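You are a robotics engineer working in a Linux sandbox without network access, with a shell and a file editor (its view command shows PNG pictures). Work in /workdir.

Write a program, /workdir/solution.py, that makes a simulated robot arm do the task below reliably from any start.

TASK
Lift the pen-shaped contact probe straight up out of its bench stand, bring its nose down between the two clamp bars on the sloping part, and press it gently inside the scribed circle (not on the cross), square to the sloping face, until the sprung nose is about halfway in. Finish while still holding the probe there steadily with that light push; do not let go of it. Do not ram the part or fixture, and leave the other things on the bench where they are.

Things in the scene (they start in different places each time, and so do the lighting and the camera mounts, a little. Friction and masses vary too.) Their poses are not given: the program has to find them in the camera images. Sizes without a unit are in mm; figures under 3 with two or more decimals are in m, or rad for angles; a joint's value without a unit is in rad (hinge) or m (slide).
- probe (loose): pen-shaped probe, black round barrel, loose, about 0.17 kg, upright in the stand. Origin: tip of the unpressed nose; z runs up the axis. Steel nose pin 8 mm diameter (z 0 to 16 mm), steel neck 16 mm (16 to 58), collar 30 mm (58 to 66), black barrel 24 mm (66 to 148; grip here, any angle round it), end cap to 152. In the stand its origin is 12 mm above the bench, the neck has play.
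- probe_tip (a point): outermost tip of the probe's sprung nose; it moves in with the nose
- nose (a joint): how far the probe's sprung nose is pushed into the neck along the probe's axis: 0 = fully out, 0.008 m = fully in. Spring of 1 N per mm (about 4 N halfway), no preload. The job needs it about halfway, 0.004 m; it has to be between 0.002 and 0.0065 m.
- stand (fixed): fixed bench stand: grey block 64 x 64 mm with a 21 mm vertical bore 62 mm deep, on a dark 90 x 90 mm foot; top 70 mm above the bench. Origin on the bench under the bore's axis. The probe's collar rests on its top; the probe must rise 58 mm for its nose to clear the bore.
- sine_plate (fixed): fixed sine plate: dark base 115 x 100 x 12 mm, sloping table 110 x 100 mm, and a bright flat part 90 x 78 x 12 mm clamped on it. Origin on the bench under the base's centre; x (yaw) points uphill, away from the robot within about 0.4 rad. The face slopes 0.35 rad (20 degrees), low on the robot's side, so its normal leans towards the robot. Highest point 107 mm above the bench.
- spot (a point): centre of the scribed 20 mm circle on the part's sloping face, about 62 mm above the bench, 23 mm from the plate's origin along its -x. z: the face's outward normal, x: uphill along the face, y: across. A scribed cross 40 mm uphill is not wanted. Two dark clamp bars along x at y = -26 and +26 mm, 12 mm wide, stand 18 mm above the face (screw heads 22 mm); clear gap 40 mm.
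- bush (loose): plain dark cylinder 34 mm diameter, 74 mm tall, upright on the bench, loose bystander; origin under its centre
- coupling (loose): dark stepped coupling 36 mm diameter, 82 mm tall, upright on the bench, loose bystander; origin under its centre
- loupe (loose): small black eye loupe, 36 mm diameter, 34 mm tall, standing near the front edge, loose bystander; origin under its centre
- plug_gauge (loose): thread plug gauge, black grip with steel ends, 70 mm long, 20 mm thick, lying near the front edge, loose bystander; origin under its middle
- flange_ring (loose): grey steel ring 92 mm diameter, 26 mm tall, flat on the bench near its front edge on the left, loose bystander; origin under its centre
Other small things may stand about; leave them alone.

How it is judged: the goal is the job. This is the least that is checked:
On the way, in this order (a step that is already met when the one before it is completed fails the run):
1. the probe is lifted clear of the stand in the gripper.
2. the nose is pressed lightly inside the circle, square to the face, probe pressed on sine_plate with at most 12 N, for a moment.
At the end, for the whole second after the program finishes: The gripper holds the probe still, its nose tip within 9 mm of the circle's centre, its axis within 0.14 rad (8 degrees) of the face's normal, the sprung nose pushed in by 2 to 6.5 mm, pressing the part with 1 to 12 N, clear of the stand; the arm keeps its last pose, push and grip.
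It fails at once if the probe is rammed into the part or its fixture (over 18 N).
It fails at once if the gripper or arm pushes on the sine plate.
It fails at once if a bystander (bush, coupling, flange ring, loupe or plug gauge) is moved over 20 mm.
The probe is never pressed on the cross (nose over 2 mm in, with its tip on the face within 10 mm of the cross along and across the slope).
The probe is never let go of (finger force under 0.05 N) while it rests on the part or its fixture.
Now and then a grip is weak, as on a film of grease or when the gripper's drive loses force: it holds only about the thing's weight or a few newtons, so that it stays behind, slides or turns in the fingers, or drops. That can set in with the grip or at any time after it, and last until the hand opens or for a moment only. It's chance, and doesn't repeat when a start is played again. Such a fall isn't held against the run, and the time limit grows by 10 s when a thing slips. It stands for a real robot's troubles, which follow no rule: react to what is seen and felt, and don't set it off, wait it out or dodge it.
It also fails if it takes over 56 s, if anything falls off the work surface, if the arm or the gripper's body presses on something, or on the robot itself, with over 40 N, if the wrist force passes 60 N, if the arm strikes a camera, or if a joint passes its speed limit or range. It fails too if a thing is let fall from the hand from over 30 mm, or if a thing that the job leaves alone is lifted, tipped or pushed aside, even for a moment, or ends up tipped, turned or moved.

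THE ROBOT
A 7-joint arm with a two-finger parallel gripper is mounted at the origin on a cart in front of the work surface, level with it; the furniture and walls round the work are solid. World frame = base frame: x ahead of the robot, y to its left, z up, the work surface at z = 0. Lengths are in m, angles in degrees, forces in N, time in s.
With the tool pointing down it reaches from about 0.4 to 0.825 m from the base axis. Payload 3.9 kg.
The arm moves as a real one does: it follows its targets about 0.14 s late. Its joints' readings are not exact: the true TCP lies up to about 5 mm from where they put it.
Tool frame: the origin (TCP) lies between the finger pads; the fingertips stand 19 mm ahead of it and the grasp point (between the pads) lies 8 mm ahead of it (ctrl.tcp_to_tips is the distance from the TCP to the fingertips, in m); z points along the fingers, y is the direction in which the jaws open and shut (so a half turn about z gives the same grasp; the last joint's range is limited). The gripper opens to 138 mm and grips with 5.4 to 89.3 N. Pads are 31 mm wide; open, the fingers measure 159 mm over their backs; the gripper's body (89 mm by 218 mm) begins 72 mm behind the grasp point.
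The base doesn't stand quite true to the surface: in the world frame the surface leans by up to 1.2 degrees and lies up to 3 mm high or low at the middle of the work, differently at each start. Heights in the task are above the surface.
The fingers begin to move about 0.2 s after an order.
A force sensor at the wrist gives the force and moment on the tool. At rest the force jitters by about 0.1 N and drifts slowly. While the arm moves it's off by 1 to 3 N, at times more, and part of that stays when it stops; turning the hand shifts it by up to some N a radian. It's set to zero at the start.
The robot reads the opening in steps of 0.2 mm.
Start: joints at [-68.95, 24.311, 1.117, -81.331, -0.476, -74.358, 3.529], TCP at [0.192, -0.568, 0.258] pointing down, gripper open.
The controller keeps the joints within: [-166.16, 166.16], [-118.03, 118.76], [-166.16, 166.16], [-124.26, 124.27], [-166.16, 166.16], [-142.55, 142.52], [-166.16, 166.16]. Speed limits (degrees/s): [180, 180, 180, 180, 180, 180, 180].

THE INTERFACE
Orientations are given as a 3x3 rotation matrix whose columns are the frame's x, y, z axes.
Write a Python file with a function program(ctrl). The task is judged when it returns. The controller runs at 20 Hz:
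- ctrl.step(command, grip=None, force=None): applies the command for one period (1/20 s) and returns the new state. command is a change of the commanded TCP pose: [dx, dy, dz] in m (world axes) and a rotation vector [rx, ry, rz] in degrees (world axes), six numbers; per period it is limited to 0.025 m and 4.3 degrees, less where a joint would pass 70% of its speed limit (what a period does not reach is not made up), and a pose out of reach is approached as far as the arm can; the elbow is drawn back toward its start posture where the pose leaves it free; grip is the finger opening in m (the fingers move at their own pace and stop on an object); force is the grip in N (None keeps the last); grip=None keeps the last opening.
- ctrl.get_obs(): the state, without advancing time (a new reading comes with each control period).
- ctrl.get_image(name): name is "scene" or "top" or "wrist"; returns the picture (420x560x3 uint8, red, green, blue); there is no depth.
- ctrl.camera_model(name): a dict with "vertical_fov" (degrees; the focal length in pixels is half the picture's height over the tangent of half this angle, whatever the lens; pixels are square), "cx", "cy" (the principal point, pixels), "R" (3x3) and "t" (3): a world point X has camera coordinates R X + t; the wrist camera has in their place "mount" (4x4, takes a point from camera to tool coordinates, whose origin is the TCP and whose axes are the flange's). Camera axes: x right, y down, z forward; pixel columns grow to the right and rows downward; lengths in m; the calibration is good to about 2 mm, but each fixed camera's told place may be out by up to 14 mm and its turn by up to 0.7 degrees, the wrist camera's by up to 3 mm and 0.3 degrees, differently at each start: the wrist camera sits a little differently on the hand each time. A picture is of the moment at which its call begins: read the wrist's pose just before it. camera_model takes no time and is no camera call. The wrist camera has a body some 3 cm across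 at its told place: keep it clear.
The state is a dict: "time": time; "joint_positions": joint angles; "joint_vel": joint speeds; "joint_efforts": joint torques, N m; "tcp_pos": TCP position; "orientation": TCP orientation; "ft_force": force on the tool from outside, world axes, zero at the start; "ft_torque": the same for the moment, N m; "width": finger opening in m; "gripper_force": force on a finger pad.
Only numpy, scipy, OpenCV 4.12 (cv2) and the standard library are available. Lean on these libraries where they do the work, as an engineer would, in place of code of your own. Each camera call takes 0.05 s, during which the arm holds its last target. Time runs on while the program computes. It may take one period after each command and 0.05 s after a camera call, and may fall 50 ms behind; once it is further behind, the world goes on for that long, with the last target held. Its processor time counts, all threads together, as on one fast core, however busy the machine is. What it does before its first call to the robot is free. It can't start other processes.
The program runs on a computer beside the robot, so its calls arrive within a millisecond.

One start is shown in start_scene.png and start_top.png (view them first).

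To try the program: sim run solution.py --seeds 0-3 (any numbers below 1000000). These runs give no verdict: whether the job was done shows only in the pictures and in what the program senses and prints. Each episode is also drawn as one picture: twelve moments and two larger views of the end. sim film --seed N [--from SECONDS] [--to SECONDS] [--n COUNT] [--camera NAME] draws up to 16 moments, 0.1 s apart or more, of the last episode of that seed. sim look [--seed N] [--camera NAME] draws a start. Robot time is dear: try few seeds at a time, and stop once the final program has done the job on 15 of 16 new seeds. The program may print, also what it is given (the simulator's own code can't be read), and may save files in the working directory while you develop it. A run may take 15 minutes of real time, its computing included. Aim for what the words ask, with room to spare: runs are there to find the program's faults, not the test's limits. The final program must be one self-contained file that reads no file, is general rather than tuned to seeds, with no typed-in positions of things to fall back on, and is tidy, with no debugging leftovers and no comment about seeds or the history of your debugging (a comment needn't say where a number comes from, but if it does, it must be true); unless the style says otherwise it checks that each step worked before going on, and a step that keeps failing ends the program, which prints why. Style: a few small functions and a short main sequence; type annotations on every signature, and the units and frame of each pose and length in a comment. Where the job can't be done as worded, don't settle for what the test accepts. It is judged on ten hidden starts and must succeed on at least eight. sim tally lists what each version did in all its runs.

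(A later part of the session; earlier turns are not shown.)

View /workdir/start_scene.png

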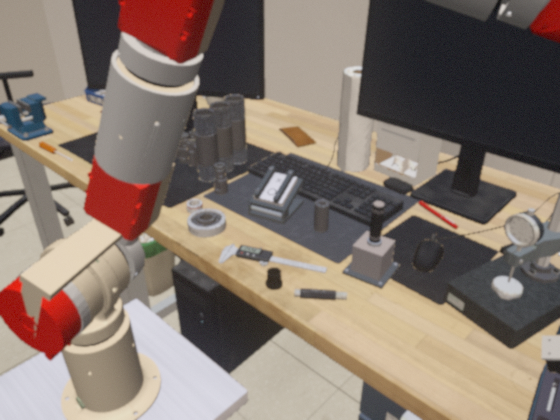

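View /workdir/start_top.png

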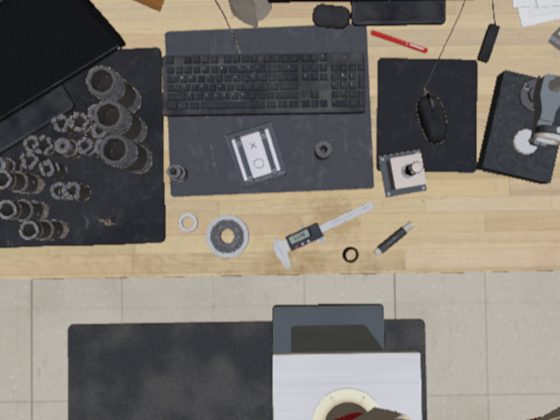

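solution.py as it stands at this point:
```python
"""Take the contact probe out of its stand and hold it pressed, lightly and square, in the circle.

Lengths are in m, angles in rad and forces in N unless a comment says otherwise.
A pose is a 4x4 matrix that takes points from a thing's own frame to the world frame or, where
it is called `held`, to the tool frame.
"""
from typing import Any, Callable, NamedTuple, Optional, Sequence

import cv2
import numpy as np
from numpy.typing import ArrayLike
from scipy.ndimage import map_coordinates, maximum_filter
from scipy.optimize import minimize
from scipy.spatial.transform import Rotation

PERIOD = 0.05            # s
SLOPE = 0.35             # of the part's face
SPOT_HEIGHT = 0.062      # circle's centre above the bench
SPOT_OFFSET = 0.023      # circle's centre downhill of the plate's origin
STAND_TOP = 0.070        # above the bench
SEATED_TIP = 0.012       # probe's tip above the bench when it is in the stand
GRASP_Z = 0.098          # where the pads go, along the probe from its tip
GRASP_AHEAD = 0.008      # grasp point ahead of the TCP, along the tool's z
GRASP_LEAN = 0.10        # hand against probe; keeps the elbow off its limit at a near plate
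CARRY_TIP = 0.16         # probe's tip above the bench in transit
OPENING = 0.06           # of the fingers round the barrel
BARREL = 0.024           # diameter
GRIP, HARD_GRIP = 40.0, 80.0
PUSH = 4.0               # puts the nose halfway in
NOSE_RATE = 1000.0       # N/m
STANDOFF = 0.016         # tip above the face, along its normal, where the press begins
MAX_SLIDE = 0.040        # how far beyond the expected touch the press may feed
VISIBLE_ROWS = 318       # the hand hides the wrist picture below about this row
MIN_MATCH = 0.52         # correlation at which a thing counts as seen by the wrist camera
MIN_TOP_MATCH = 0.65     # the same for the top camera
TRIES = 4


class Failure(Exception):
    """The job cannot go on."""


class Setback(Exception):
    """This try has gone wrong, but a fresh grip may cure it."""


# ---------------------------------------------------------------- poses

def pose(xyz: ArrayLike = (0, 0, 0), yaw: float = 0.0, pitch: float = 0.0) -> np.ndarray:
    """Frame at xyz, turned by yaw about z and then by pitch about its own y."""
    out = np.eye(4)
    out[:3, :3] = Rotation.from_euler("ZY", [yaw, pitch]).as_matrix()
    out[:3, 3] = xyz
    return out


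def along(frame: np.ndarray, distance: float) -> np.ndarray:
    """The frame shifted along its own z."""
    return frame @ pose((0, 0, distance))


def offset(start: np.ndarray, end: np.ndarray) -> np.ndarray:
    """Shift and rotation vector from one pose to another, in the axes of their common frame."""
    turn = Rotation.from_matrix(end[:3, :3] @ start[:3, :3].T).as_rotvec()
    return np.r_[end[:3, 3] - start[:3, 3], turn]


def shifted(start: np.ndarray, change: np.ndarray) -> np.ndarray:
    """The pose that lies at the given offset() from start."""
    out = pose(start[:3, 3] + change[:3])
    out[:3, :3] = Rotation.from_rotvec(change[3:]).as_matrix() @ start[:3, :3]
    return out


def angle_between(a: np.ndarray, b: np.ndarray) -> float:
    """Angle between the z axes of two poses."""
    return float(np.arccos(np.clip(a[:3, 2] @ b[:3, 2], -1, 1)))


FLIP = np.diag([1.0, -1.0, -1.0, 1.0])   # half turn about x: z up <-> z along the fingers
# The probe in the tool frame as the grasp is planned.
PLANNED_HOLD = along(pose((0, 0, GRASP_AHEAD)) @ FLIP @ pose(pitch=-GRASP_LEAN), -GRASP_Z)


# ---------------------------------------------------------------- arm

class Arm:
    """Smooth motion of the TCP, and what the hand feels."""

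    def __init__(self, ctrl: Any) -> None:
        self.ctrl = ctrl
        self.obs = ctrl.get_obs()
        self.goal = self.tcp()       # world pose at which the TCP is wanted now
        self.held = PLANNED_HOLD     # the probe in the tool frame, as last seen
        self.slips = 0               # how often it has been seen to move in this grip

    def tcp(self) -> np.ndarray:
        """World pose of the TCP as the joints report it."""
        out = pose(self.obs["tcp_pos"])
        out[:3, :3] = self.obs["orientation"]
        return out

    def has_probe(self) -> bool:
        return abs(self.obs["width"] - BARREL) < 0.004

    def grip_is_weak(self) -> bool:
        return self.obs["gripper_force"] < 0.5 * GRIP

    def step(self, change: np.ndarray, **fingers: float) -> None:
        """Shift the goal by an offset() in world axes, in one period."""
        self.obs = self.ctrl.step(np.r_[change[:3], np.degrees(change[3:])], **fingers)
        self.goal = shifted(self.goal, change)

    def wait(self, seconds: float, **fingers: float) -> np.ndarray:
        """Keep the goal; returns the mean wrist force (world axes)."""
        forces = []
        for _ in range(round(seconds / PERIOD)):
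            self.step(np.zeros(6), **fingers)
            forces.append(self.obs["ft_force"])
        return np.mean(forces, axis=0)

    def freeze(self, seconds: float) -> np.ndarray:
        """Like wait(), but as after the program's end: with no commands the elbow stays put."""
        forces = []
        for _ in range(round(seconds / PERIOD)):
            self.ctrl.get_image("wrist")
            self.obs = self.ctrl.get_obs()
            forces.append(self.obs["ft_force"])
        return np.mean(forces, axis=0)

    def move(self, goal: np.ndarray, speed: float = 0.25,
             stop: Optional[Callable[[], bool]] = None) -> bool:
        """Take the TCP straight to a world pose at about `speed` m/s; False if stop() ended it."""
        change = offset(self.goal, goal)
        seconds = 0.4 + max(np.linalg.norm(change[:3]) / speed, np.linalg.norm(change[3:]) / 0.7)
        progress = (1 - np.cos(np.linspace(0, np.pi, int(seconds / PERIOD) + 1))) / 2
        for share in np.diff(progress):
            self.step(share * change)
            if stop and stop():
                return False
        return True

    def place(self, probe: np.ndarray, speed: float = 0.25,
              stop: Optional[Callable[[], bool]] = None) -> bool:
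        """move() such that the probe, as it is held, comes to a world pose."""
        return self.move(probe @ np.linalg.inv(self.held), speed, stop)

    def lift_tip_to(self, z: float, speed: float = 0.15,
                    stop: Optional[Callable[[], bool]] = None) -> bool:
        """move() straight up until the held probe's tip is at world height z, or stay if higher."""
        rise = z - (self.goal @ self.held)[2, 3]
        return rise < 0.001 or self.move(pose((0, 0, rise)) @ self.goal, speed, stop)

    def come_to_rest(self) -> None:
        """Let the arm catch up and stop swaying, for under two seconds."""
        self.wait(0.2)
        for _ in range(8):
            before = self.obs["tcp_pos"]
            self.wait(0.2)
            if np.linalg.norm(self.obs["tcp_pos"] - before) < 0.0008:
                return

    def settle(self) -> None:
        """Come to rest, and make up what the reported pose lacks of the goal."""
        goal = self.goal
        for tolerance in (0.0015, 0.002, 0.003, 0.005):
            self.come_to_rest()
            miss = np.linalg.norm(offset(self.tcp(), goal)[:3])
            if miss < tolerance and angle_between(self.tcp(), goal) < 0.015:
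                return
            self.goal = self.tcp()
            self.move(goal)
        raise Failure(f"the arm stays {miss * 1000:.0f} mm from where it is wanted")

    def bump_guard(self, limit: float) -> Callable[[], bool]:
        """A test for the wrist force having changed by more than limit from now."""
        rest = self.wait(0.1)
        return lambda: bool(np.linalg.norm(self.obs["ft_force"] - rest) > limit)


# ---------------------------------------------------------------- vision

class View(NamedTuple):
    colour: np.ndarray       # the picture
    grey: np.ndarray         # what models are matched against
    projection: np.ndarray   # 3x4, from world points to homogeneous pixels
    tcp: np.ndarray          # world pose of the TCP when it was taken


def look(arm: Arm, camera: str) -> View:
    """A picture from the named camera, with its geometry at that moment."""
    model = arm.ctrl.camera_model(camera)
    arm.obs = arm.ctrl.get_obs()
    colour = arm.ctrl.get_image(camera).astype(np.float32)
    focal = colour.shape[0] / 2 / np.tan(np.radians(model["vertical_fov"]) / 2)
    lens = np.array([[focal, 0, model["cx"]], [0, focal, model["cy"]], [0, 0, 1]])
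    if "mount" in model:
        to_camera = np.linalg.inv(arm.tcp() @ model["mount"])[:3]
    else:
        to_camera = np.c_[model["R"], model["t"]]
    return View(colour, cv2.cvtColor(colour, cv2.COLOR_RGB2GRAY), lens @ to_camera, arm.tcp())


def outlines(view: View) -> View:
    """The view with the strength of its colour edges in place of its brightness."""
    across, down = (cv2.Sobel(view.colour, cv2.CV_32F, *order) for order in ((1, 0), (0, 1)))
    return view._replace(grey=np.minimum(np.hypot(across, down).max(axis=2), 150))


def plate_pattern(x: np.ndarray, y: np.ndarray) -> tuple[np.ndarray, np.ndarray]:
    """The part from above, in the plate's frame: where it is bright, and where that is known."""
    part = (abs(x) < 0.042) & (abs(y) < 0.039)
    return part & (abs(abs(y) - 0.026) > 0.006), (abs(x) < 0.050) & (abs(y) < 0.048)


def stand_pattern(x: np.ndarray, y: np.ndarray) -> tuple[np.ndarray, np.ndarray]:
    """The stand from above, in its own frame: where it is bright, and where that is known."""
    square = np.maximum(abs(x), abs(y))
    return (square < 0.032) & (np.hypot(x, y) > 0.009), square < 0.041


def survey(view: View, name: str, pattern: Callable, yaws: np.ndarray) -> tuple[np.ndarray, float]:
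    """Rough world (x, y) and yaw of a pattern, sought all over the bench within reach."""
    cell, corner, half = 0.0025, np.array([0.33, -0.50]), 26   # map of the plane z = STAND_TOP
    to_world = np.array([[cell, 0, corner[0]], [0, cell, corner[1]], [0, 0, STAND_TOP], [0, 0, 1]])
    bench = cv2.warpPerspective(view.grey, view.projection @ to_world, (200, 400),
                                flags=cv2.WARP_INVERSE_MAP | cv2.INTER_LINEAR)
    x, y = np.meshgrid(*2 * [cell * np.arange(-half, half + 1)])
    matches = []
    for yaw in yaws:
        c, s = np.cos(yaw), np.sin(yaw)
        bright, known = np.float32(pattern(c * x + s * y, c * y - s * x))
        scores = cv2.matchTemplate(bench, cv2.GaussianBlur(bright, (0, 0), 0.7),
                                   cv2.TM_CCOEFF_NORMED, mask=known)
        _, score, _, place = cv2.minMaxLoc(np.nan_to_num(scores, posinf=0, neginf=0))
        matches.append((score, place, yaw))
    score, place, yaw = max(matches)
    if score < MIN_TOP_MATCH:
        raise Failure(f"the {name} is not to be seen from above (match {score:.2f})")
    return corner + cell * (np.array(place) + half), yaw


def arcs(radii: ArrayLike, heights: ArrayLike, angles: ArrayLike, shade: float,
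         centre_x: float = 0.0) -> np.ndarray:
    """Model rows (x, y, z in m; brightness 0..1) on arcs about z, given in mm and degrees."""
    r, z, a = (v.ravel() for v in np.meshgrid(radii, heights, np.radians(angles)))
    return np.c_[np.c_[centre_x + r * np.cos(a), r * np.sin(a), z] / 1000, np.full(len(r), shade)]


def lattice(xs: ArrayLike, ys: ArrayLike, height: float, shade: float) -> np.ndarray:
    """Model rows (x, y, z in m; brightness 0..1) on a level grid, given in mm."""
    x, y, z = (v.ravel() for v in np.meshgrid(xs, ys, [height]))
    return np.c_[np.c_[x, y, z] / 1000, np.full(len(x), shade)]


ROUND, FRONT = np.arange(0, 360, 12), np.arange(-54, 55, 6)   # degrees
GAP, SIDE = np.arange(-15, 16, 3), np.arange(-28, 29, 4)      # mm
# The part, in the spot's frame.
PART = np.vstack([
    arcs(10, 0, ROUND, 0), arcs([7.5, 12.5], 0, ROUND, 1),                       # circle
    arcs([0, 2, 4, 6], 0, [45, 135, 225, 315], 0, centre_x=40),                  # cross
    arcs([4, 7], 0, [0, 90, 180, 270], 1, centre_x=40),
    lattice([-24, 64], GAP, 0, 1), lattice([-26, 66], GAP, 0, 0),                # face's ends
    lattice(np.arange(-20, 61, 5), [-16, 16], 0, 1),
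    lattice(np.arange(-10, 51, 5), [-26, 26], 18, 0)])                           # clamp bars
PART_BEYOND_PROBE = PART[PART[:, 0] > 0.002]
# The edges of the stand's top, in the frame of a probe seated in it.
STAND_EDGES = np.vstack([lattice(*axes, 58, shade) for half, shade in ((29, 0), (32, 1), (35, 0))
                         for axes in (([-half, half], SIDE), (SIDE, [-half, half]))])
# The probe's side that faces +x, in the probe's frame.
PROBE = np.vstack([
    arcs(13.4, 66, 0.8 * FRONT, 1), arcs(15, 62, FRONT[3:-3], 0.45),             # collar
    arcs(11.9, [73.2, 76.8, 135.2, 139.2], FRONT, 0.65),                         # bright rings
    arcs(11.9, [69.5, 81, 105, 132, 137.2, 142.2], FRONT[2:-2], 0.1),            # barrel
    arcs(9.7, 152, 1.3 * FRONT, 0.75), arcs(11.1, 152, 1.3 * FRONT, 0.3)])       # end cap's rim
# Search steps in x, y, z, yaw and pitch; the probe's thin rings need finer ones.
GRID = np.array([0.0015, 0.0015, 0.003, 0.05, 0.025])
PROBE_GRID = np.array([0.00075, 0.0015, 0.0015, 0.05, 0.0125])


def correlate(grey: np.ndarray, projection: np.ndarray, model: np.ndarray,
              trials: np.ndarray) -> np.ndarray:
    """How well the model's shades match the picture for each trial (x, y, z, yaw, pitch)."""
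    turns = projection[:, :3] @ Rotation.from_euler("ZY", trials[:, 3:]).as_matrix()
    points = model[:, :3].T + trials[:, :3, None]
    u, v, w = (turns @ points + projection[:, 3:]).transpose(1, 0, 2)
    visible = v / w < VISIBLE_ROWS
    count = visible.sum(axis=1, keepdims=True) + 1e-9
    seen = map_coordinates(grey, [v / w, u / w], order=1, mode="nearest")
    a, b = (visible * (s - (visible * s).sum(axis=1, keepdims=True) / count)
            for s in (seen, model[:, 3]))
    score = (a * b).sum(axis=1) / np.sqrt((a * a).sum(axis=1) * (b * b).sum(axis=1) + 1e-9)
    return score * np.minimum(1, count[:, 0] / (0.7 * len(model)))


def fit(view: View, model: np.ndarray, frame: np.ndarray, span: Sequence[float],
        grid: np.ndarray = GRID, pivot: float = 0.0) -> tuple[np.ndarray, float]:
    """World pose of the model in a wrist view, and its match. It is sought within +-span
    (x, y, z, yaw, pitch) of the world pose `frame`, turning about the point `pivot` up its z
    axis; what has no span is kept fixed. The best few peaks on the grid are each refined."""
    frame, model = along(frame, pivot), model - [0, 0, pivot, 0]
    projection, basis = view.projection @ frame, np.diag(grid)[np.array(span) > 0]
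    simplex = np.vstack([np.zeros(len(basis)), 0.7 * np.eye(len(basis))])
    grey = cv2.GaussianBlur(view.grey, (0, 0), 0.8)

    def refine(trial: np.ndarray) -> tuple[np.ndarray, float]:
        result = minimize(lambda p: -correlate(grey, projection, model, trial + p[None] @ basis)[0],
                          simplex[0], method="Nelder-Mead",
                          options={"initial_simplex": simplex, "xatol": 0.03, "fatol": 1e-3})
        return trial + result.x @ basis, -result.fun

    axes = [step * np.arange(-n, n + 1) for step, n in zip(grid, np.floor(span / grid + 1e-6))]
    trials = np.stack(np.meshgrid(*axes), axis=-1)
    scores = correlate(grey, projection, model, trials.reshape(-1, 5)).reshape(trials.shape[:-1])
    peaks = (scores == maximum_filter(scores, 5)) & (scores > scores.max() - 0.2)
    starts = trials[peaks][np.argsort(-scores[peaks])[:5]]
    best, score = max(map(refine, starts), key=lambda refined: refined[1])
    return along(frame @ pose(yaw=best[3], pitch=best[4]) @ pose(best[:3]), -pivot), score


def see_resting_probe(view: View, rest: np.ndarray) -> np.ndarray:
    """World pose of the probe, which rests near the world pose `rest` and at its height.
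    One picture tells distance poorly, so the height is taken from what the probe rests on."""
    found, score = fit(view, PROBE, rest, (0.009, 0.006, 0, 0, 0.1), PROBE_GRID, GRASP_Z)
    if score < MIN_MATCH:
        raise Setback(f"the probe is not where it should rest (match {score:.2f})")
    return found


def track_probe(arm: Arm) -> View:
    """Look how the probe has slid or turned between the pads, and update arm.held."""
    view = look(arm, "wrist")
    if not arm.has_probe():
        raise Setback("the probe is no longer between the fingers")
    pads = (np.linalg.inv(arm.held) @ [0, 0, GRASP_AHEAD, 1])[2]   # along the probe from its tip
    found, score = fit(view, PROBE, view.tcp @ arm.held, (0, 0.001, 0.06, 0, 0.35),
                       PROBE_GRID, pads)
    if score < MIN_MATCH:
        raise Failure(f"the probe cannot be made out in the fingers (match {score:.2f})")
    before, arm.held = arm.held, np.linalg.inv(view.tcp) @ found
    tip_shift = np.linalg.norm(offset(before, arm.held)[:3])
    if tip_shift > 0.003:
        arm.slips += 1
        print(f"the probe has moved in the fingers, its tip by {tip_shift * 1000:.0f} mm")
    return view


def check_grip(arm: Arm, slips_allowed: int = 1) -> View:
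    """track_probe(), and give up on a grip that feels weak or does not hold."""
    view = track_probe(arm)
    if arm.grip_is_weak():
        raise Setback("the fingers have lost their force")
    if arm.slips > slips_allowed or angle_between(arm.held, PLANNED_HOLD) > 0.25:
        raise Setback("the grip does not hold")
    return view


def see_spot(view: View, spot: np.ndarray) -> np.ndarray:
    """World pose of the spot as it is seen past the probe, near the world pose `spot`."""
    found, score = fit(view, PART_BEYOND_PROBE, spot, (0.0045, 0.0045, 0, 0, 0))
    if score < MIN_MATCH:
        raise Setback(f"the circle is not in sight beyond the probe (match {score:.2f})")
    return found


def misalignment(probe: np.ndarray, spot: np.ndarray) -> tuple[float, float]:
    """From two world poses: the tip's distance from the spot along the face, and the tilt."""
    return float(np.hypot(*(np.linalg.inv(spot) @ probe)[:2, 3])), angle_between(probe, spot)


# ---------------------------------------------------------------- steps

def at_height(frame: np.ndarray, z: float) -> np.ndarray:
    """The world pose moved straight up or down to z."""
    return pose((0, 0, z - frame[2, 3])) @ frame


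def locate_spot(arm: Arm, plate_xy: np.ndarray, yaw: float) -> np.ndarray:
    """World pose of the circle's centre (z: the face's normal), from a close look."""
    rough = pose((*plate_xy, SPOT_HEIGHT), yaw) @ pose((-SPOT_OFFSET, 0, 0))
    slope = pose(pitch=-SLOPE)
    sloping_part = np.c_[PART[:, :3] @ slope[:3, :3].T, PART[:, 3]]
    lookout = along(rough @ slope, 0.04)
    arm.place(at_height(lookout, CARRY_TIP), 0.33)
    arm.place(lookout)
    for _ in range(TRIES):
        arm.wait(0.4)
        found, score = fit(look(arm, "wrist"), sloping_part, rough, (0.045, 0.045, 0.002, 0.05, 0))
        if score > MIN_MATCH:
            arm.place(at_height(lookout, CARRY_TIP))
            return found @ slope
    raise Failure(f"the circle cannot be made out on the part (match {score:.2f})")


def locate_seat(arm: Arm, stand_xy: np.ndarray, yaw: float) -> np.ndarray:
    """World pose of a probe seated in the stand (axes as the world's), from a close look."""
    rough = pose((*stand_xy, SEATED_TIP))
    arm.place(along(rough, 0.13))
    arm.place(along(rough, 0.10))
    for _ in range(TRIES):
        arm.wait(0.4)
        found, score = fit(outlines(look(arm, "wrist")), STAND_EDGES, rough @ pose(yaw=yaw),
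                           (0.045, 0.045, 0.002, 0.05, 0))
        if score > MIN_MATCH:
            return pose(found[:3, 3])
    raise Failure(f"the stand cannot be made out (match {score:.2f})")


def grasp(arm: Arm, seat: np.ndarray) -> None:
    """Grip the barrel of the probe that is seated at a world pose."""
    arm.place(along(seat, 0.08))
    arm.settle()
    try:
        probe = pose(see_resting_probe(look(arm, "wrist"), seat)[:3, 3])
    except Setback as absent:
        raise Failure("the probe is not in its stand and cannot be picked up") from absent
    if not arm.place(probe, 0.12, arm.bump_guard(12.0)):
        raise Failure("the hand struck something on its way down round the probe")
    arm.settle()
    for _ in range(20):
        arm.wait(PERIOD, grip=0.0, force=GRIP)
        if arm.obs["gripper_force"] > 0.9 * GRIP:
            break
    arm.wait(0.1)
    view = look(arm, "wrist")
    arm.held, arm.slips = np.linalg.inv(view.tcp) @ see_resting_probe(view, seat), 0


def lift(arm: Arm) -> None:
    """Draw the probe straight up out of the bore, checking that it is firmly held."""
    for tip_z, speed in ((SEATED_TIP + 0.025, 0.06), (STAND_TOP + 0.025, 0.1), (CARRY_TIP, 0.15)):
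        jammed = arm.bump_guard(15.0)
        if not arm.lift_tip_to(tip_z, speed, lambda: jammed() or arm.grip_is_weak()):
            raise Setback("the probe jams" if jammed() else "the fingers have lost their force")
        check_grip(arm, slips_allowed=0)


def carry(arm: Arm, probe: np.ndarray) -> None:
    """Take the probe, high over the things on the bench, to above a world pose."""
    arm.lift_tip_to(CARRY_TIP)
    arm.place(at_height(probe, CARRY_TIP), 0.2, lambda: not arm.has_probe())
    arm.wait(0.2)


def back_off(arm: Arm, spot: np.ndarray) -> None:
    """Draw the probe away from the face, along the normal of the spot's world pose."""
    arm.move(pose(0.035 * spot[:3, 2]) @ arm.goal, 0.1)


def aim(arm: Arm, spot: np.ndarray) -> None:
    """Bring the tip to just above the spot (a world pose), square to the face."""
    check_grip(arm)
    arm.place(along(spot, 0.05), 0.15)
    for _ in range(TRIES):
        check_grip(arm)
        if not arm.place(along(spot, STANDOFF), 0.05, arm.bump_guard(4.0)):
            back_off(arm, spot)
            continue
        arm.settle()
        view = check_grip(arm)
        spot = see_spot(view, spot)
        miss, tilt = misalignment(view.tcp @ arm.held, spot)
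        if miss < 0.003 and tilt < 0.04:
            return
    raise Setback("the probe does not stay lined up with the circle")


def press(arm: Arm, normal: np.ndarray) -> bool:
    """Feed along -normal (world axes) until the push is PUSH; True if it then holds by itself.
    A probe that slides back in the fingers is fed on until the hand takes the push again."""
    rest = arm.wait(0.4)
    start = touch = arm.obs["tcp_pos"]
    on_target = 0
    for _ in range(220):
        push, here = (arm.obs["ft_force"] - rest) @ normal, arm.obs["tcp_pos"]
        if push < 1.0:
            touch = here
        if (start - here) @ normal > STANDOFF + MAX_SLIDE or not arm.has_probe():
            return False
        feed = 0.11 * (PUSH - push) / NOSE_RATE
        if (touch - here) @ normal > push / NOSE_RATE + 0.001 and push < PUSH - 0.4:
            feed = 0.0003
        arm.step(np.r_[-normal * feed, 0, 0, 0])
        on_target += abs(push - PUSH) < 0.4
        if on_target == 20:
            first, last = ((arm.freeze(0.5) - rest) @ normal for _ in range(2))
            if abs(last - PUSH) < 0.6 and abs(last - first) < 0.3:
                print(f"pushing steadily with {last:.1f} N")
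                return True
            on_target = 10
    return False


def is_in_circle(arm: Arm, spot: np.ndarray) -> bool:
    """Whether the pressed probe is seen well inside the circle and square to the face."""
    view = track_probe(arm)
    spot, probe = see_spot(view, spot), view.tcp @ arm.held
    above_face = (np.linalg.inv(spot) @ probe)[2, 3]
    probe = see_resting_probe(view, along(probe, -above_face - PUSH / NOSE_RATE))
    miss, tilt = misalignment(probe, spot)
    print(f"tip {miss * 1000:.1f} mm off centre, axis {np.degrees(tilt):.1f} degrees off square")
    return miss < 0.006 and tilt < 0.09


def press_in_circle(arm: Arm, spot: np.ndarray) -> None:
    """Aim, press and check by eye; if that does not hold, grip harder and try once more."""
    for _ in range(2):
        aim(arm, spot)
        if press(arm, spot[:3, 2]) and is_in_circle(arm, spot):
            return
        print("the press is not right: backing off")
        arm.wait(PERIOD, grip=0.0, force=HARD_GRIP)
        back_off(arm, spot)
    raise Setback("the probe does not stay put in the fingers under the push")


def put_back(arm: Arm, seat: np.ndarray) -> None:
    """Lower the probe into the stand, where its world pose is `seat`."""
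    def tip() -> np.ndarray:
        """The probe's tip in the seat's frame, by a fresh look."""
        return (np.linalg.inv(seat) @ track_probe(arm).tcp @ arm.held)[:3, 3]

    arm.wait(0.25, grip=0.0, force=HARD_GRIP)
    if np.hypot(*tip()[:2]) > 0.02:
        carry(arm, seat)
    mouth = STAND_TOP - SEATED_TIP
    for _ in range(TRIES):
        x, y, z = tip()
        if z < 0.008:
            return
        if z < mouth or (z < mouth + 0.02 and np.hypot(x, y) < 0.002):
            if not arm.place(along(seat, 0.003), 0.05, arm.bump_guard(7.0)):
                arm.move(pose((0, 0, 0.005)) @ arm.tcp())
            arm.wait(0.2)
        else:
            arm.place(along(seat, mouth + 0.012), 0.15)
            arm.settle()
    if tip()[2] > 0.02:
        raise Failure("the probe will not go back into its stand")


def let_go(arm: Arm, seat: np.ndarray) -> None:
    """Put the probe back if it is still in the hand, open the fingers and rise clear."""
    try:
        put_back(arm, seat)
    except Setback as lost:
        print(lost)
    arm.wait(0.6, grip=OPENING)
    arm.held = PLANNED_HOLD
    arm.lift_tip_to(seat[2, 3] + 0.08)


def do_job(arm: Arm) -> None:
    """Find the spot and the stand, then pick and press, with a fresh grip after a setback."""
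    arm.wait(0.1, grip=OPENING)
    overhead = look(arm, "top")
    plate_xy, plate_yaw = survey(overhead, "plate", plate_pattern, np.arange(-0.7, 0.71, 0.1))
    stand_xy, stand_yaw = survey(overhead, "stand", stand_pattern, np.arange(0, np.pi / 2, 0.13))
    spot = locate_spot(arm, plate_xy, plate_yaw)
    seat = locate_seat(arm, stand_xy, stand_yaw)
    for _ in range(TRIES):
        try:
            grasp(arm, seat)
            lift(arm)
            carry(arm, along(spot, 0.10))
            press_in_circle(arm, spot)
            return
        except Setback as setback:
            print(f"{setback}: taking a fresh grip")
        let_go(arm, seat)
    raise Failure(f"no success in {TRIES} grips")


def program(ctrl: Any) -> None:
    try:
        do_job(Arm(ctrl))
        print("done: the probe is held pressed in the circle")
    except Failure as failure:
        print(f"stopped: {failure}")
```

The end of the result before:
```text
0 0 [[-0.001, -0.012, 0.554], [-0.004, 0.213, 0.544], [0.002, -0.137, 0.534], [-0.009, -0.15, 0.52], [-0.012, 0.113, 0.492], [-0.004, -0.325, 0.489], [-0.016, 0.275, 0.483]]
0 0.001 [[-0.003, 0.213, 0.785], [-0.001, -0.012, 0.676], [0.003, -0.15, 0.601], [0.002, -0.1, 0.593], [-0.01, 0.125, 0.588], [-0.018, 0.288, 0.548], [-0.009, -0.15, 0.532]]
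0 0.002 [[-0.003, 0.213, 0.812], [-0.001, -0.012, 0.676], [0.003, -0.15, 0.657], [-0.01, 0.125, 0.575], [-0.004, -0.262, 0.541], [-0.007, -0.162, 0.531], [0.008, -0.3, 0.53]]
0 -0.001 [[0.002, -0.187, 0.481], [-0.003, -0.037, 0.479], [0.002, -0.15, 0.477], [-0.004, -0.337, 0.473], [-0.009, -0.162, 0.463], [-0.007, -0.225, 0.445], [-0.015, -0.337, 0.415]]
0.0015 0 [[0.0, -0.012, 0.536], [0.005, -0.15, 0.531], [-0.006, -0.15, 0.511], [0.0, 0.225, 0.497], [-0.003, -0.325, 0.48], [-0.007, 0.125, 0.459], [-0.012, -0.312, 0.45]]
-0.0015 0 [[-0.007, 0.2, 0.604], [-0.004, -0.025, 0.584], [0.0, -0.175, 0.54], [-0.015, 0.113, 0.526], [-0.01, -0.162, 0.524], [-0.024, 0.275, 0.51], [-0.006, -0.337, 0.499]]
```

```bash
cd /workdir; awk 'length>100' solution.py; sim run solution.py --seeds 200-207
```

```text
seed 200: ran (26.58 s, 0.83 s of it while the program computed)
  peaks (forces smoothed over 0.04 s; joint_speed as a share of its limit): {'wrist_N': 5.17, 'joint_speed': 0.34}
  printed:
    pushing steadily with 4.1 N
    tip 1.1 mm off centre, axis 0.5 degrees off square
    done: the probe is held pressed in the circle
seed 201: ran (25.21 s, 0.71 s of it while the program computed)
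  peaks (forces smoothed over 0.04 s; joint_speed as a share of its limit): {'wrist_N': 3.51, 'joint_speed': 0.25}
  printed:
    pushing steadily with 4.1 N
    tip 1.1 mm off centre, axis 1.3 degrees off square
    done: the probe is held pressed in the circle
seed 202: ran (28.03 s, 0.68 s of it while the program computed)
  peaks (forces smoothed over 0.04 s; joint_speed as a share of its limit): {'wrist_N': 5.65, 'joint_speed': 0.25}
  printed:
    pushing steadily with 4.2 N
    tip 0.6 mm off centre, axis 0.9 degrees off square
    done: the probe is held pressed in the circle
seed 203: ran (26.12 s, 0.62 s of it while the program computed)
  peaks (forces smoothed over 0.04 s; joint_speed as a share of its limit): {'wrist_N': 3.74, 'joint_speed': 0.33}
  printed:
    pushing steadily with 4.1 N
    tip 0.9 mm off centre, axis 1.1 degrees off square
    done: the probe is held pressed in the circle
seed 204: ran (26.12 s, 0.68 s of it while the program computed)
  peaks (forces smoothed over 0.04 s; joint_speed as a share of its limit): {'wrist_N': 4.45, 'joint_speed': 0.33}
  printed:
    pushing steadily with 4.1 N
    tip 2.7 mm off centre, axis 0.4 degrees off square
    done: the probe is held pressed in the circle
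seed 205: ran (25.62 s, 0.62 s of it while the program computed)
  peaks (forces smoothed over 0.04 s; joint_speed as a share of its limit): {'wrist_N': 5.2, 'joint_speed': 0.32}
  printed:
    pushing steadily with 4.1 N
    tip 1.0 mm off centre, axis 1.6 degrees off square
    done: the probe is held pressed in the circle
seed 206: ran (25.27 s, 0.57 s of it while the program computed)
  peaks (forces smoothed over 0.04 s; joint_speed as a share of its limit): {'wrist_N': 4.04, 'joint_speed': 0.28}
  printed:
    pushing steadily with 4.0 N
    tip 1.4 mm off centre, axis 1.4 degrees off square
    done: the probe is held pressed in the circle
seed 207: ran (26.84 s, 0.69 s of it while the program computed)
  peaks (forces smoothed over 0.04 s; joint_speed as a share of its limit): {'wrist_N': 4.34, 'joint_speed': 0.26}
  printed:
    pushing steadily with 4.2 N
    tip 1.9 mm off centre, axis 1.5 degrees off square
    done: the probe is held pressed in the circle
seed 200 drawn, picture: /workdir/pics/film_47_200.png
seed 201 drawn, picture: /workdir/pics/film_47_201.png
seed 202 drawn, picture: /workdir/pics/film_47_202.png
seed 203 drawn, picture: /workdir/pics/film_47_203.png
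seed 204 drawn, picture: /workdir/pics/film_47_204.png
seed 205 drawn, picture: /workdir/pics/film_47_205.png
seed 206 drawn, picture: /workdir/pics/film_47_206.png
seed 207 drawn, picture: /workdir/pics/film_47_207.png
8 run
```

```bash
cd /workdir; sim run solution.py --seeds 208-215 | grep -v drawn; python3 - <<'E'
import cv2,glob,numpy as np
W=[];T=[]
for s in range(200,216):
    im=cv2.imread(sorted(glob.glob(f'pics/film_*_{s}.png'))[-1])
    w=cv2.resize(im[675+110:675+290,220:400],(400,400),interpolation=cv2.INTER_CUBIC);cv2.putText(w,str(s),(5,25),0,.8,(0,255,255),2);W.append(w)
    T.append(im[675+60:675+320,720:1120])
for n,L in(('m',W),('m2',T)): cv2.imwrite(n+'.png',np.vstack([np.hstack(L[i:i+4]) for i in range(0,16,4)]))
E
```

View /workdir/m.png

View /workdir/m2.png

```text
seed 208: ran (25.02 s, 0.57 s of it while the program computed)
  peaks (forces smoothed over 0.04 s; joint_speed as a share of its limit): {'wrist_N': 5.66, 'joint_speed': 0.25}
  printed:
    pushing steadily with 4.0 N
    tip 0.9 mm off centre, axis 1.1 degrees off square
    done: the probe is held pressed in the circle
seed 209: ran (25.52 s, 0.57 s of it while the program computed)
  peaks (forces smoothed over 0.04 s; joint_speed as a share of its limit): {'wrist_N': 3.75, 'joint_speed': 0.22}
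  printed:
    pushing steadily with 4.0 N
    tip 0.9 mm off centre, axis 0.9 degrees off square
    done: the probe is held pressed in the circle
seed 210: ran (26.82 s, 0.62 s of it while the program computed)
  peaks (forces smoothed over 0.04 s; joint_speed as a share of its limit): {'wrist_N': 5.56, 'joint_speed': 0.27}
  printed:
    pushing steadily with 4.0 N
    tip 1.7 mm off centre, axis 0.7 degrees off square
    done: the probe is held pressed in the circle
seed 211: ran (1.62 s, 0.17 s of it while the program computed)
  peaks (forces smoothed over 0.04 s; joint_speed as a share of its limit): {'wrist_N': 0.08, 'joint_speed': 0.0}
  printed:
    stopped: the stand is not to be seen from above (match 0.64)
seed 212: ran (31.47 s, 0.87 s of it while the program computed)
  peaks (forces smoothed over 0.04 s; joint_speed as a share of its limit): {'wrist_N': 5.77, 'joint_speed': 0.28}
  printed:
    the fingers have lost their force: taking a fresh grip
    pushing steadily with 4.3 N
    tip 1.0 mm off centre, axis 1.1 degrees off square
    done: the probe is held pressed in the circle
seed 213: ran (26.82 s, 0.67 s of it while the program computed)
  peaks (forces smoothed over 0.04 s; joint_speed as a share of its limit): {'wrist_N': 5.51, 'joint_speed': 0.22}
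  printed:
    pushing steadily with 4.1 N
    tip 0.6 mm off centre, axis 0.5 degrees off square
    done: the probe is held pressed in the circle
seed 214: ran (31.98 s, 0.68 s of it while the program computed)
  peaks (forces smoothed over 0.04 s; joint_speed as a share of its limit): {'wrist_N': 5.02, 'joint_speed': 0.24}
  printed:
    the probe has moved in the fingers, its tip by 4 mm
    the grip does not hold: taking a fresh grip
    pushing steadily with 4.0 N
    tip 1.2 mm off centre, axis 1.2 degrees off square
    done: the probe is held pressed in the circle
seed 215: ran (25.33 s, 0.78 s of it while the program computed)
  peaks (forces smoothed over 0.04 s; joint_speed as a share of its limit): {'wrist_N': 5.89, 'joint_speed': 0.23}
  printed:
    pushing steadily with 3.9 N
    tip 0.4 mm off centre, axis 0.2 degrees off square
    done: the probe is held pressed in the circle
8 run
```

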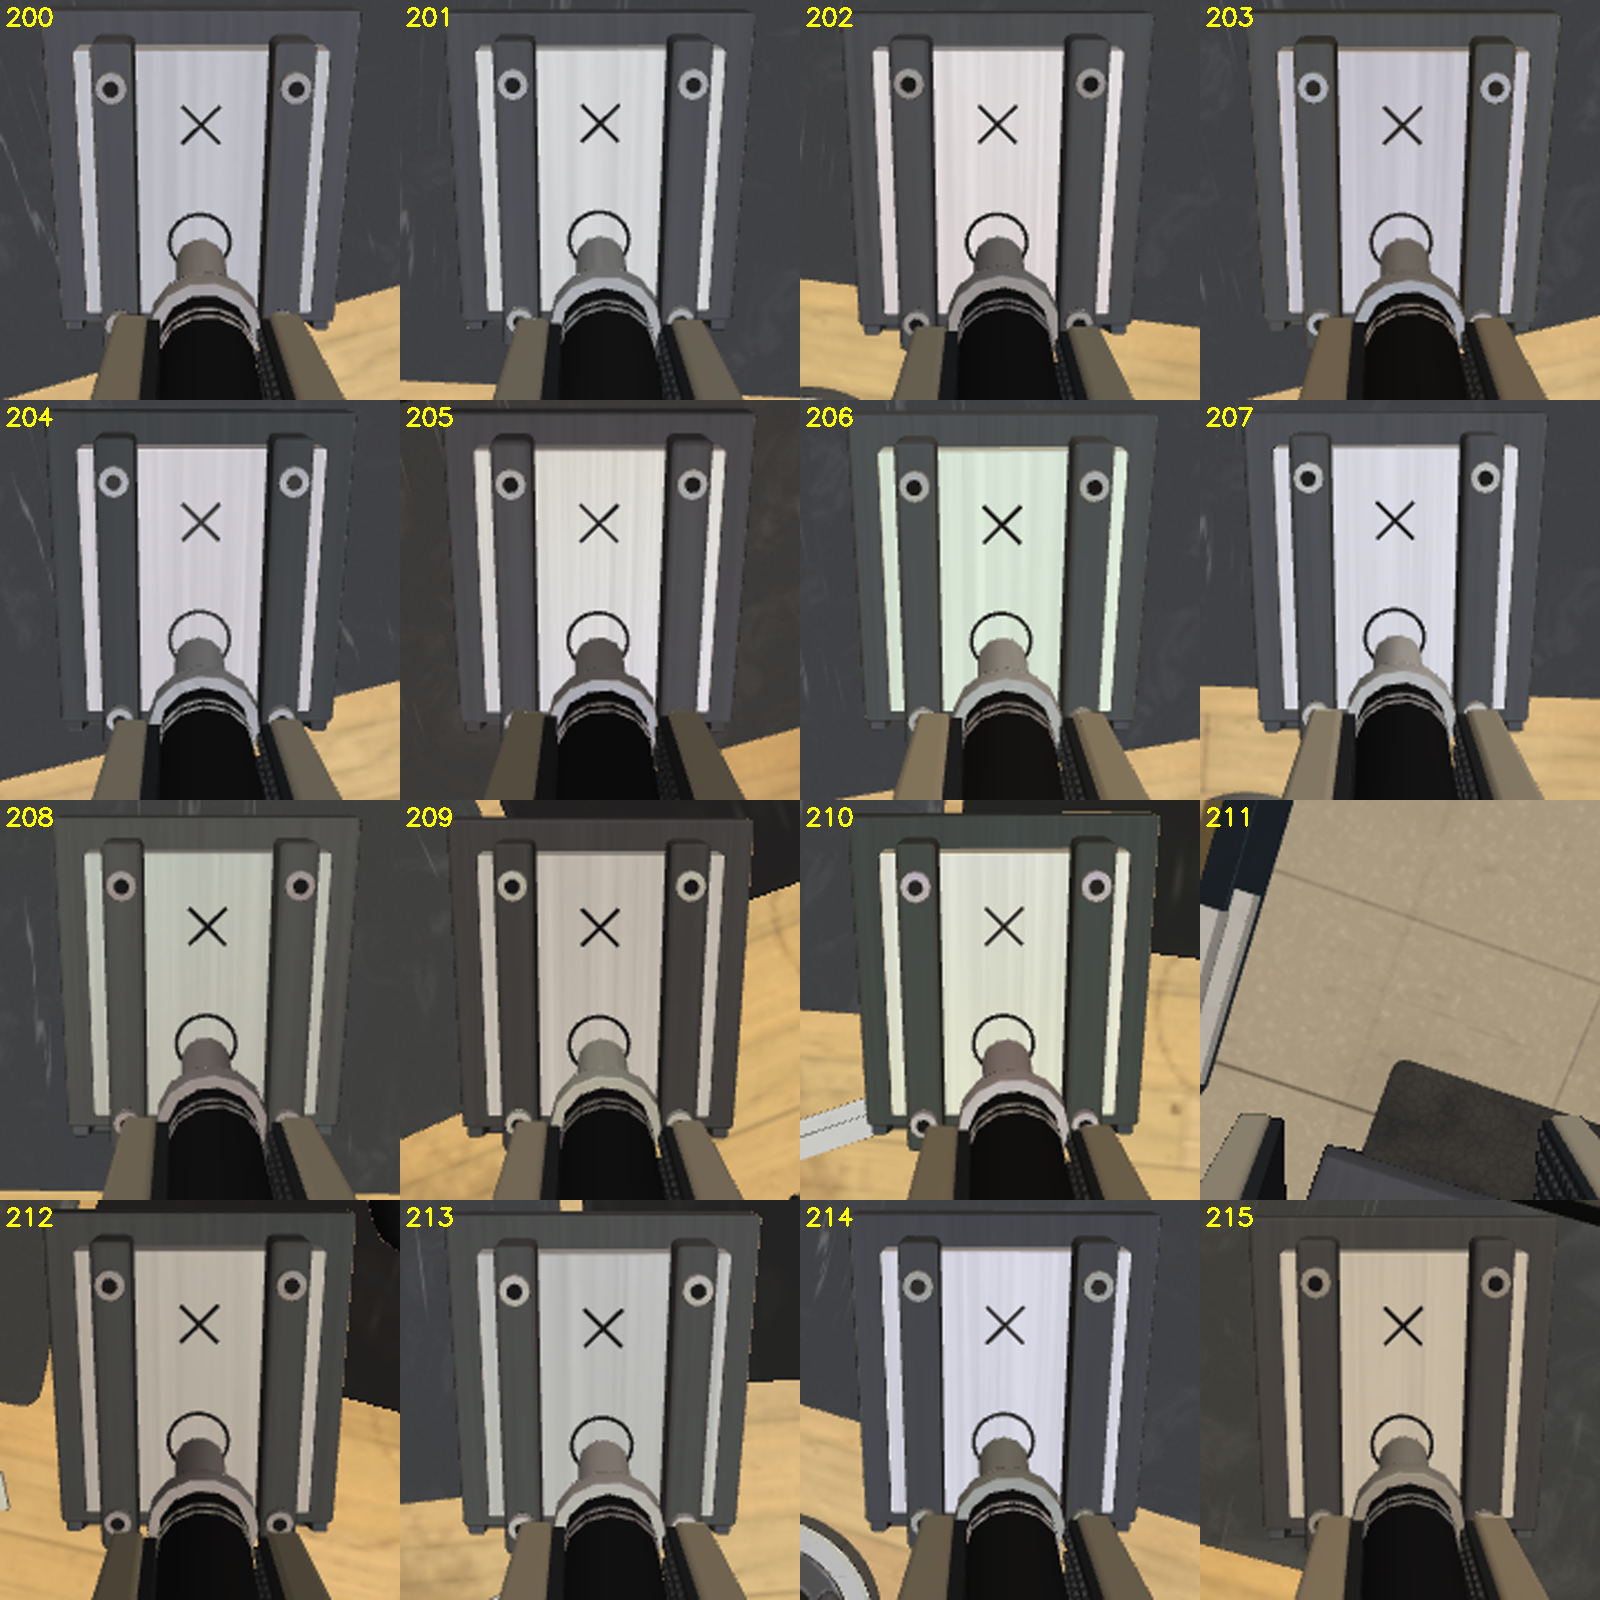

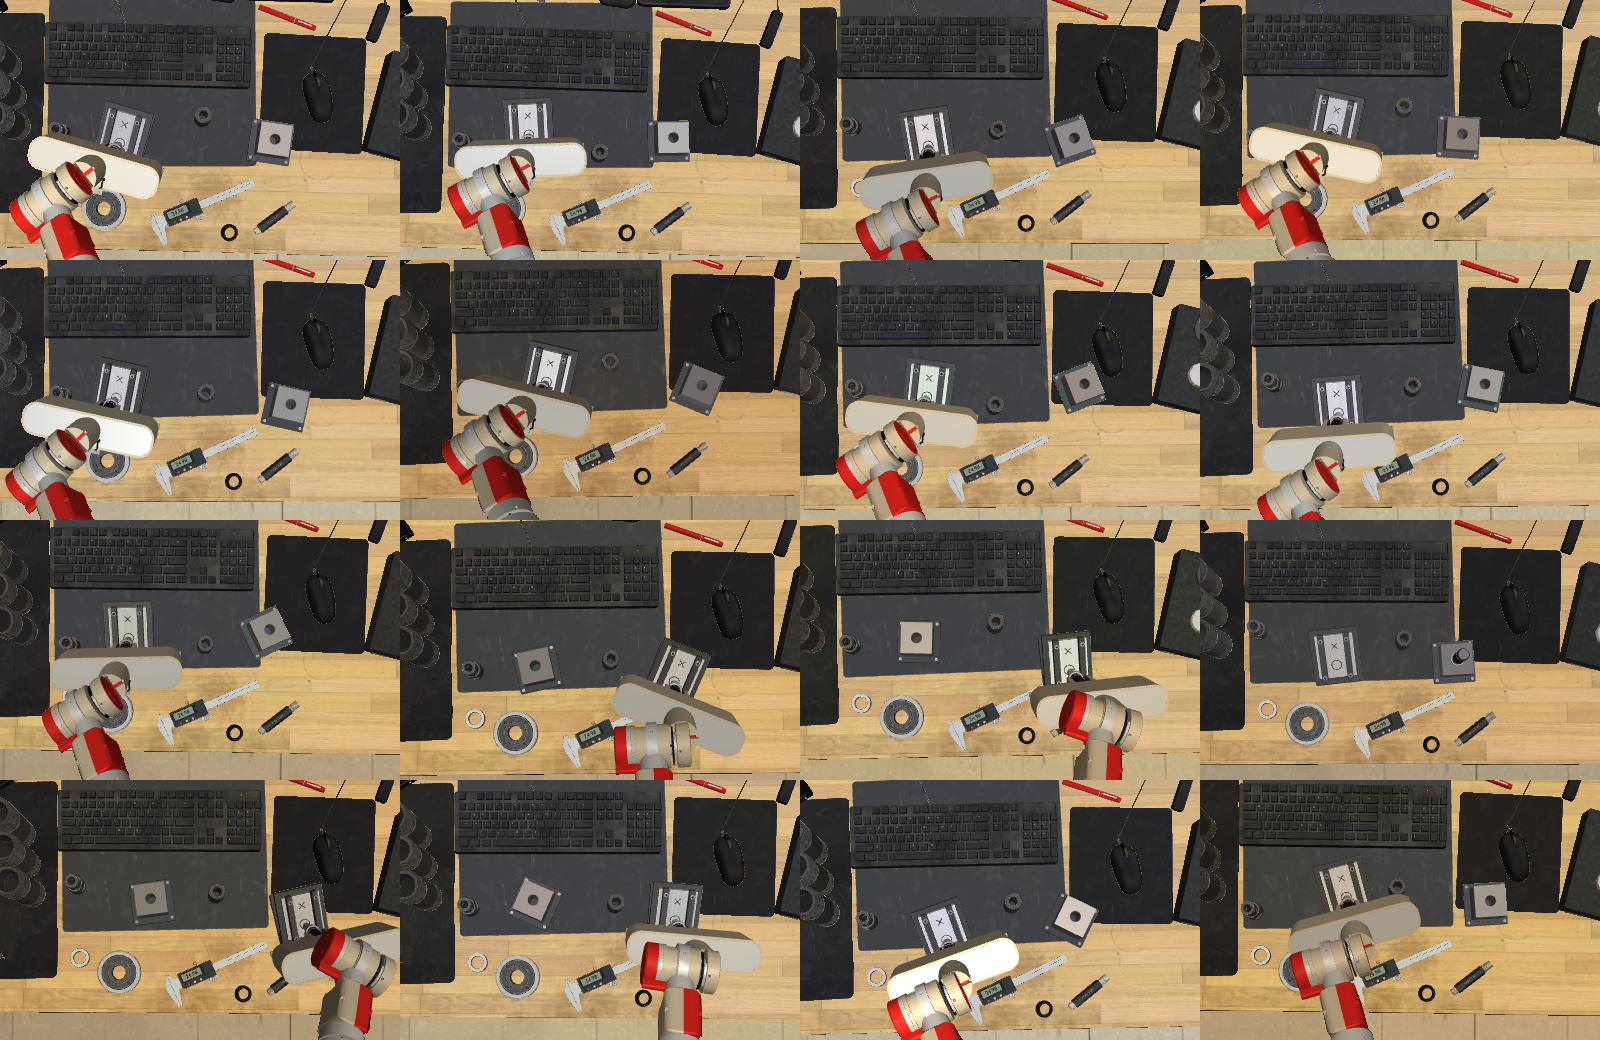

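```bash
cd /workdir; for s in 211 205 203 209 212 208 106; do sim look --seed $s --camera top; done | awk '{print $2}' > looks.txt
cat > t10.py <<'E'
from solution import *
import solution as S,pickle,glob
src=open('solution.py').read();a=src.index('def survey');b=src.index('def arcs')
exec(src[a:b].replace("    matches = []","    matches = [];M=0").replace("        matches.append","        M=np.maximum(M,np.nan_to_num(scores,posinf=0,neginf=0));matches.append").replace("    if score < MIN_TOP_MATCH:","    cv2.circle(M,place,20,0,-1);return np.r_[corner+cell*(np.array(place)+half),score,M.max()]\n    if 0:"))
np.set_printoptions(precision=3,suppress=True,linewidth=200)
R={f.split('_')[-1]:pickle.load(open(f,'rb'))['img'][0] for f in glob.glob('d/run_*')};R=list(R.values());n,o,_,m=R[0]
R=[(n,o,cv2.imread(f.strip())[...,::-1].copy(),m) for f in open('looks.txt')]+R
for r in R:
    class C:
        get_obs=lambda s:r[1];get_image=lambda s,n:r[2];camera_model=lambda s,n:r[3]
    v=look(Arm(C()),'top');c=v.colour;out=[]
    for g in (v.grey,c[...,2].copy(),np.maximum(2*c.min(2)-c.max(2),0)):
        out.append(survey(v._replace(grey=g),'s',stand_pattern,np.arange(0,np.pi/2,.13)))
    print(*out,survey(v,'p',plate_pattern,np.arange(-.7,.71,.1))[2:])
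E
python3 t10.py
```

```text
[ 0.547 -0.035  0.633  0.562] [ 0.547 -0.037  0.732  0.563] [ 0.547 -0.037  0.84   0.561] [0.934 0.606]
[ 0.578 -0.128  0.659  0.557] [ 0.575 -0.128  0.738  0.556] [ 0.575 -0.128  0.827  0.559] [0.914 0.621]
[ 0.56  -0.047  0.667  0.543] [ 0.56  -0.047  0.73   0.539] [ 0.557 -0.047  0.841  0.542] [0.921 0.605]
[0.535 0.21  0.863 0.572] [0.535 0.213 0.828 0.55 ] [0.535 0.21  0.832 0.551] [0.897 0.619]
[0.59  0.18  0.899 0.541] [0.59  0.18  0.881 0.523] [0.59  0.18  0.838 0.544] [0.846 0.603]
[ 0.608 -0.062  0.84   0.568] [ 0.608 -0.062  0.815  0.567] [ 0.608 -0.062  0.862  0.566] [0.913 0.603]
[0.588 0.198 0.902 0.559] [0.588 0.198 0.882 0.54 ] [0.588 0.198 0.91  0.545] [0.892 0.608]
[ 0.58  -0.068  0.792  0.567] [ 0.58  -0.068  0.812  0.564] [ 0.58  -0.068  0.829  0.559] [0.911 0.608]
[ 0.57  -0.08   0.808  0.56 ] [ 0.57  -0.08   0.789  0.542] [ 0.57  -0.08   0.853  0.558] [0.918 0.618]
[ 0.578 -0.117  0.897  0.563] [ 0.578 -0.117  0.897  0.564] [ 0.578 -0.117  0.907  0.562] [0.894 0.61 ]
[0.53  0.167 0.878 0.55 ] [0.53  0.167 0.869 0.541] [0.53  0.167 0.882 0.555] [0.833 0.611]
[ 0.585 -0.092  0.883  0.565] [ 0.585 -0.095  0.902  0.561] [ 0.585 -0.092  0.915  0.562] [0.907 0.605]
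[0.562 0.23  0.892 0.559] [0.562 0.23  0.884 0.538] [0.562 0.23  0.9   0.548] [0.888 0.618]
[0.583 0.152 0.903 0.557] [0.583 0.152 0.878 0.548] [0.583 0.152 0.912 0.55 ] [0.893 0.607]
[ 0.55  -0.1    0.842  0.556] [ 0.55  -0.102  0.861  0.555] [ 0.55  -0.102  0.892  0.562] [0.934 0.604]
[0.575 0.223 0.909 0.553] [0.575 0.223 0.901 0.528] [0.575 0.223 0.916 0.536] [0.889 0.603]
[0.547 0.253 0.859 0.553] [0.547 0.253 0.824 0.506] [0.547 0.253 0.874 0.525] [0.886 0.609]
```

```bash
cd /workdir; python3 - <<'E'
s=open('solution.py').read()
def sub(a,b):
    global s
    assert s.count(a)==1,a
    s=s.replace(a,b)
sub("def plate_pattern",'''def colourless(view: View) -> View:
    """The view with coloured things darkened, so that grey metal stands out from the wood."""
    return view._replace(grey=np.maximum(2 * view.colour.min(axis=2) - view.colour.max(axis=2), 0))


def plate_pattern''')
sub("""survey(overhead, "stand", stand_pattern, np.arange(0, np.pi / 2, 0.13))""","""survey(colourless(overhead), "stand", stand_pattern,
                                 np.arange(0, np.pi / 2, 0.13))""")
open('solution.py','w').write(s)
E
sim run solution.py --seeds 211,300,301,302 | grep -v drawn; python3 - <<'E'
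import cv2,glob,numpy as np
cv2.imwrite('m.png',np.vstack([cv2.imread(sorted(glob.glob(f'pics/film_*_{s}.png'))[-1])[675+40:675+330] for s in (211,300,301,302)]))
E
sim tally | tail -30
```

View /workdir/m.png

```text
seed 211: ran (25.24 s, 0.79 s of it while the program computed)
  peaks (forces smoothed over 0.04 s; joint_speed as a share of its limit): {'wrist_N': 3.97, 'joint_speed': 0.26}
  printed:
    pushing steadily with 3.9 N
    tip 0.8 mm off centre, axis 0.5 degrees off square
    done: the probe is held pressed in the circle
seed 300: ran (27.51 s, 0.91 s of it while the program computed)
  peaks (forces smoothed over 0.04 s; joint_speed as a share of its limit): {'wrist_N': 3.19, 'joint_speed': 0.22}
  printed:
    pushing steadily with 4.1 N
    tip 1.1 mm off centre, axis 0.9 degrees off square
    done: the probe is held pressed in the circle
seed 301: ran (25.27 s, 0.77 s of it while the program computed)
  peaks (forces smoothed over 0.04 s; joint_speed as a share of its limit): {'wrist_N': 3.03, 'joint_speed': 0.35}
  printed:
    pushing steadily with 4.1 N
    tip 0.4 mm off centre, axis 0.5 degrees off square
    done: the probe is held pressed in the circle
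seed 302: ran (26.37 s, 0.77 s of it while the program computed)
  peaks (forces smoothed over 0.04 s; joint_speed as a share of its limit): {'wrist_N': 3.68, 'joint_speed': 0.22}
  printed:
    pushing steadily with 4.1 N
    tip 1.9 mm off centre, axis 1.3 degrees off square
    done: the probe is held pressed in the circle
4 run
versions 1-5: 16 runs
version 6, dev.py: 2 runs, on seeds 2,4; peak wrist force 6 N, highest fall 0 mm, largest shift of a thing to be left alone 0 mm
version 7, dev.py: 6 runs, on seeds 2,4-8; peak wrist force 5 N, highest fall 0 mm, largest shift of a thing to be left alone 0 mm
version 8, dev.py: 1 runs, on seeds 8; peak wrist force 5 N, highest fall 0 mm, largest shift of a thing to be left alone 0 mm
version 9, dev2.py: 1 runs, on seeds 1; peak wrist force 4 N, highest fall 0 mm, largest shift of a thing to be left alone 0 mm
version 10, dc.py: 1 runs, on seeds 3; peak wrist force 6 N, highest fall 0 mm, largest shift of a thing to be left alone 0 mm
version 11, dd.py: 1 runs, on seeds 0; peak wrist force 4 N, highest fall 93 mm, largest shift of a thing to be left alone 0 mm
version 12, de.py: 1 runs, on seeds 1; peak wrist force 3 N, highest fall 0 mm, largest shift of a thing to be left alone 0 mm
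version 13, df.py: 1 runs, on seeds 6; peak wrist force 5 N, highest fall 0 mm, largest shift of a thing to be left alone 0 mm
version 14, solution.py: 8 runs, on seeds 100-107; peak wrist force 6 N, highest fall 0 mm, largest shift of a thing to be left alone 0 mm
version 15, dev.py: 1 runs, on seeds 106; peak wrist force 4 N, highest fall 0 mm, largest shift of a thing to be left alone 0 mm
version 16, solution.py: 16 runs, on seeds 200-215; peak wrist force 6 N, highest fall 0 mm, largest shift of a thing to be left alone 0 mm
version 17, solution.py as it stands: 4 runs, on seeds 211,300-302; peak wrist force 4 N, highest fall 0 mm, largest shift of a thing to be left alone 0 mm
```

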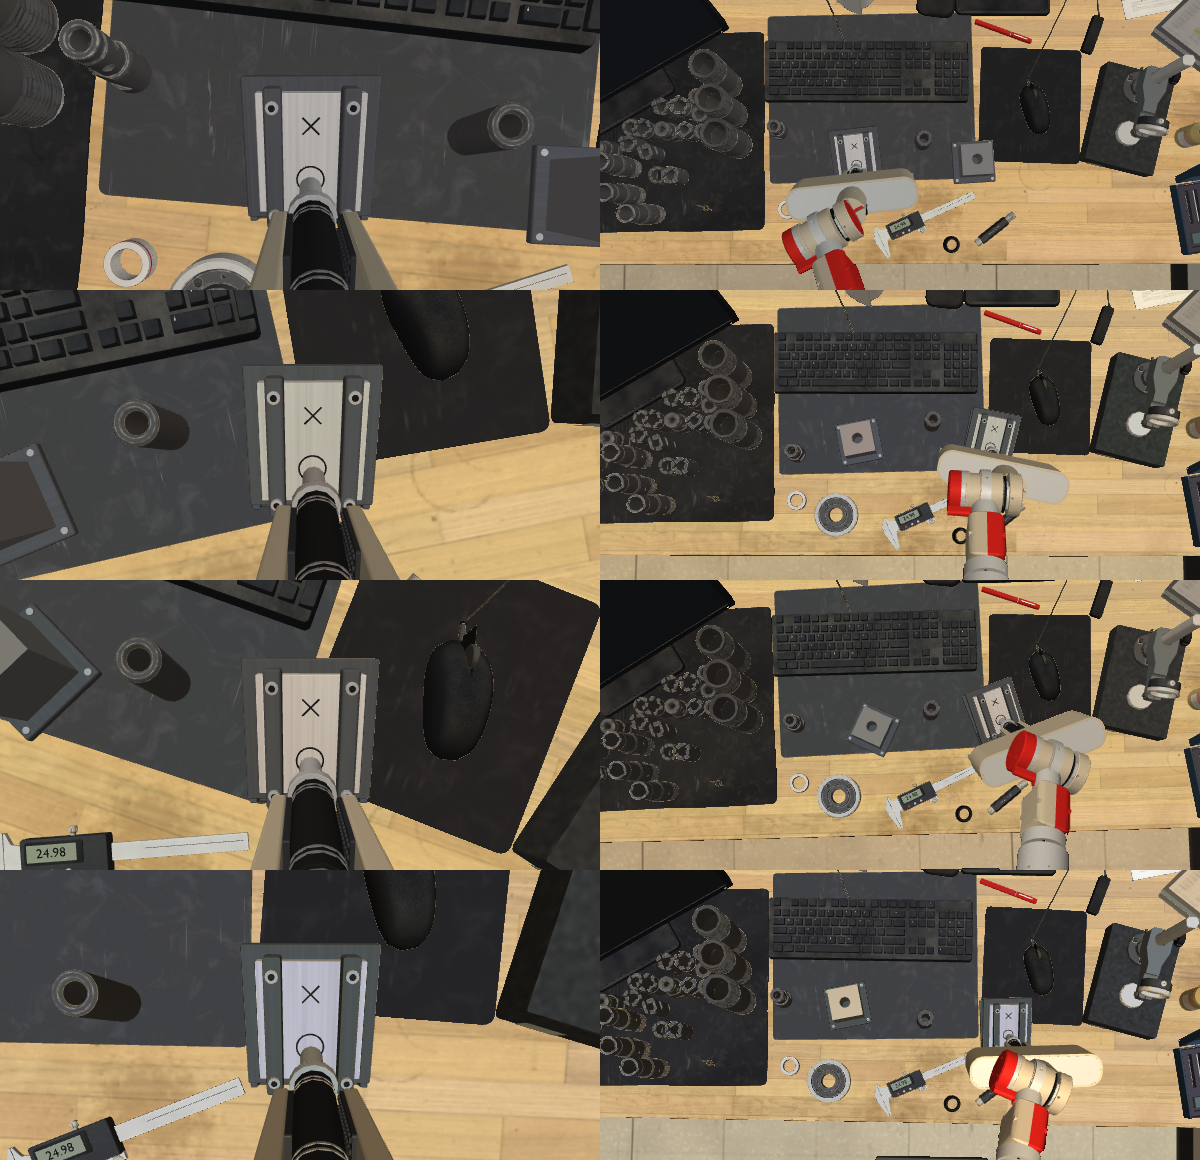

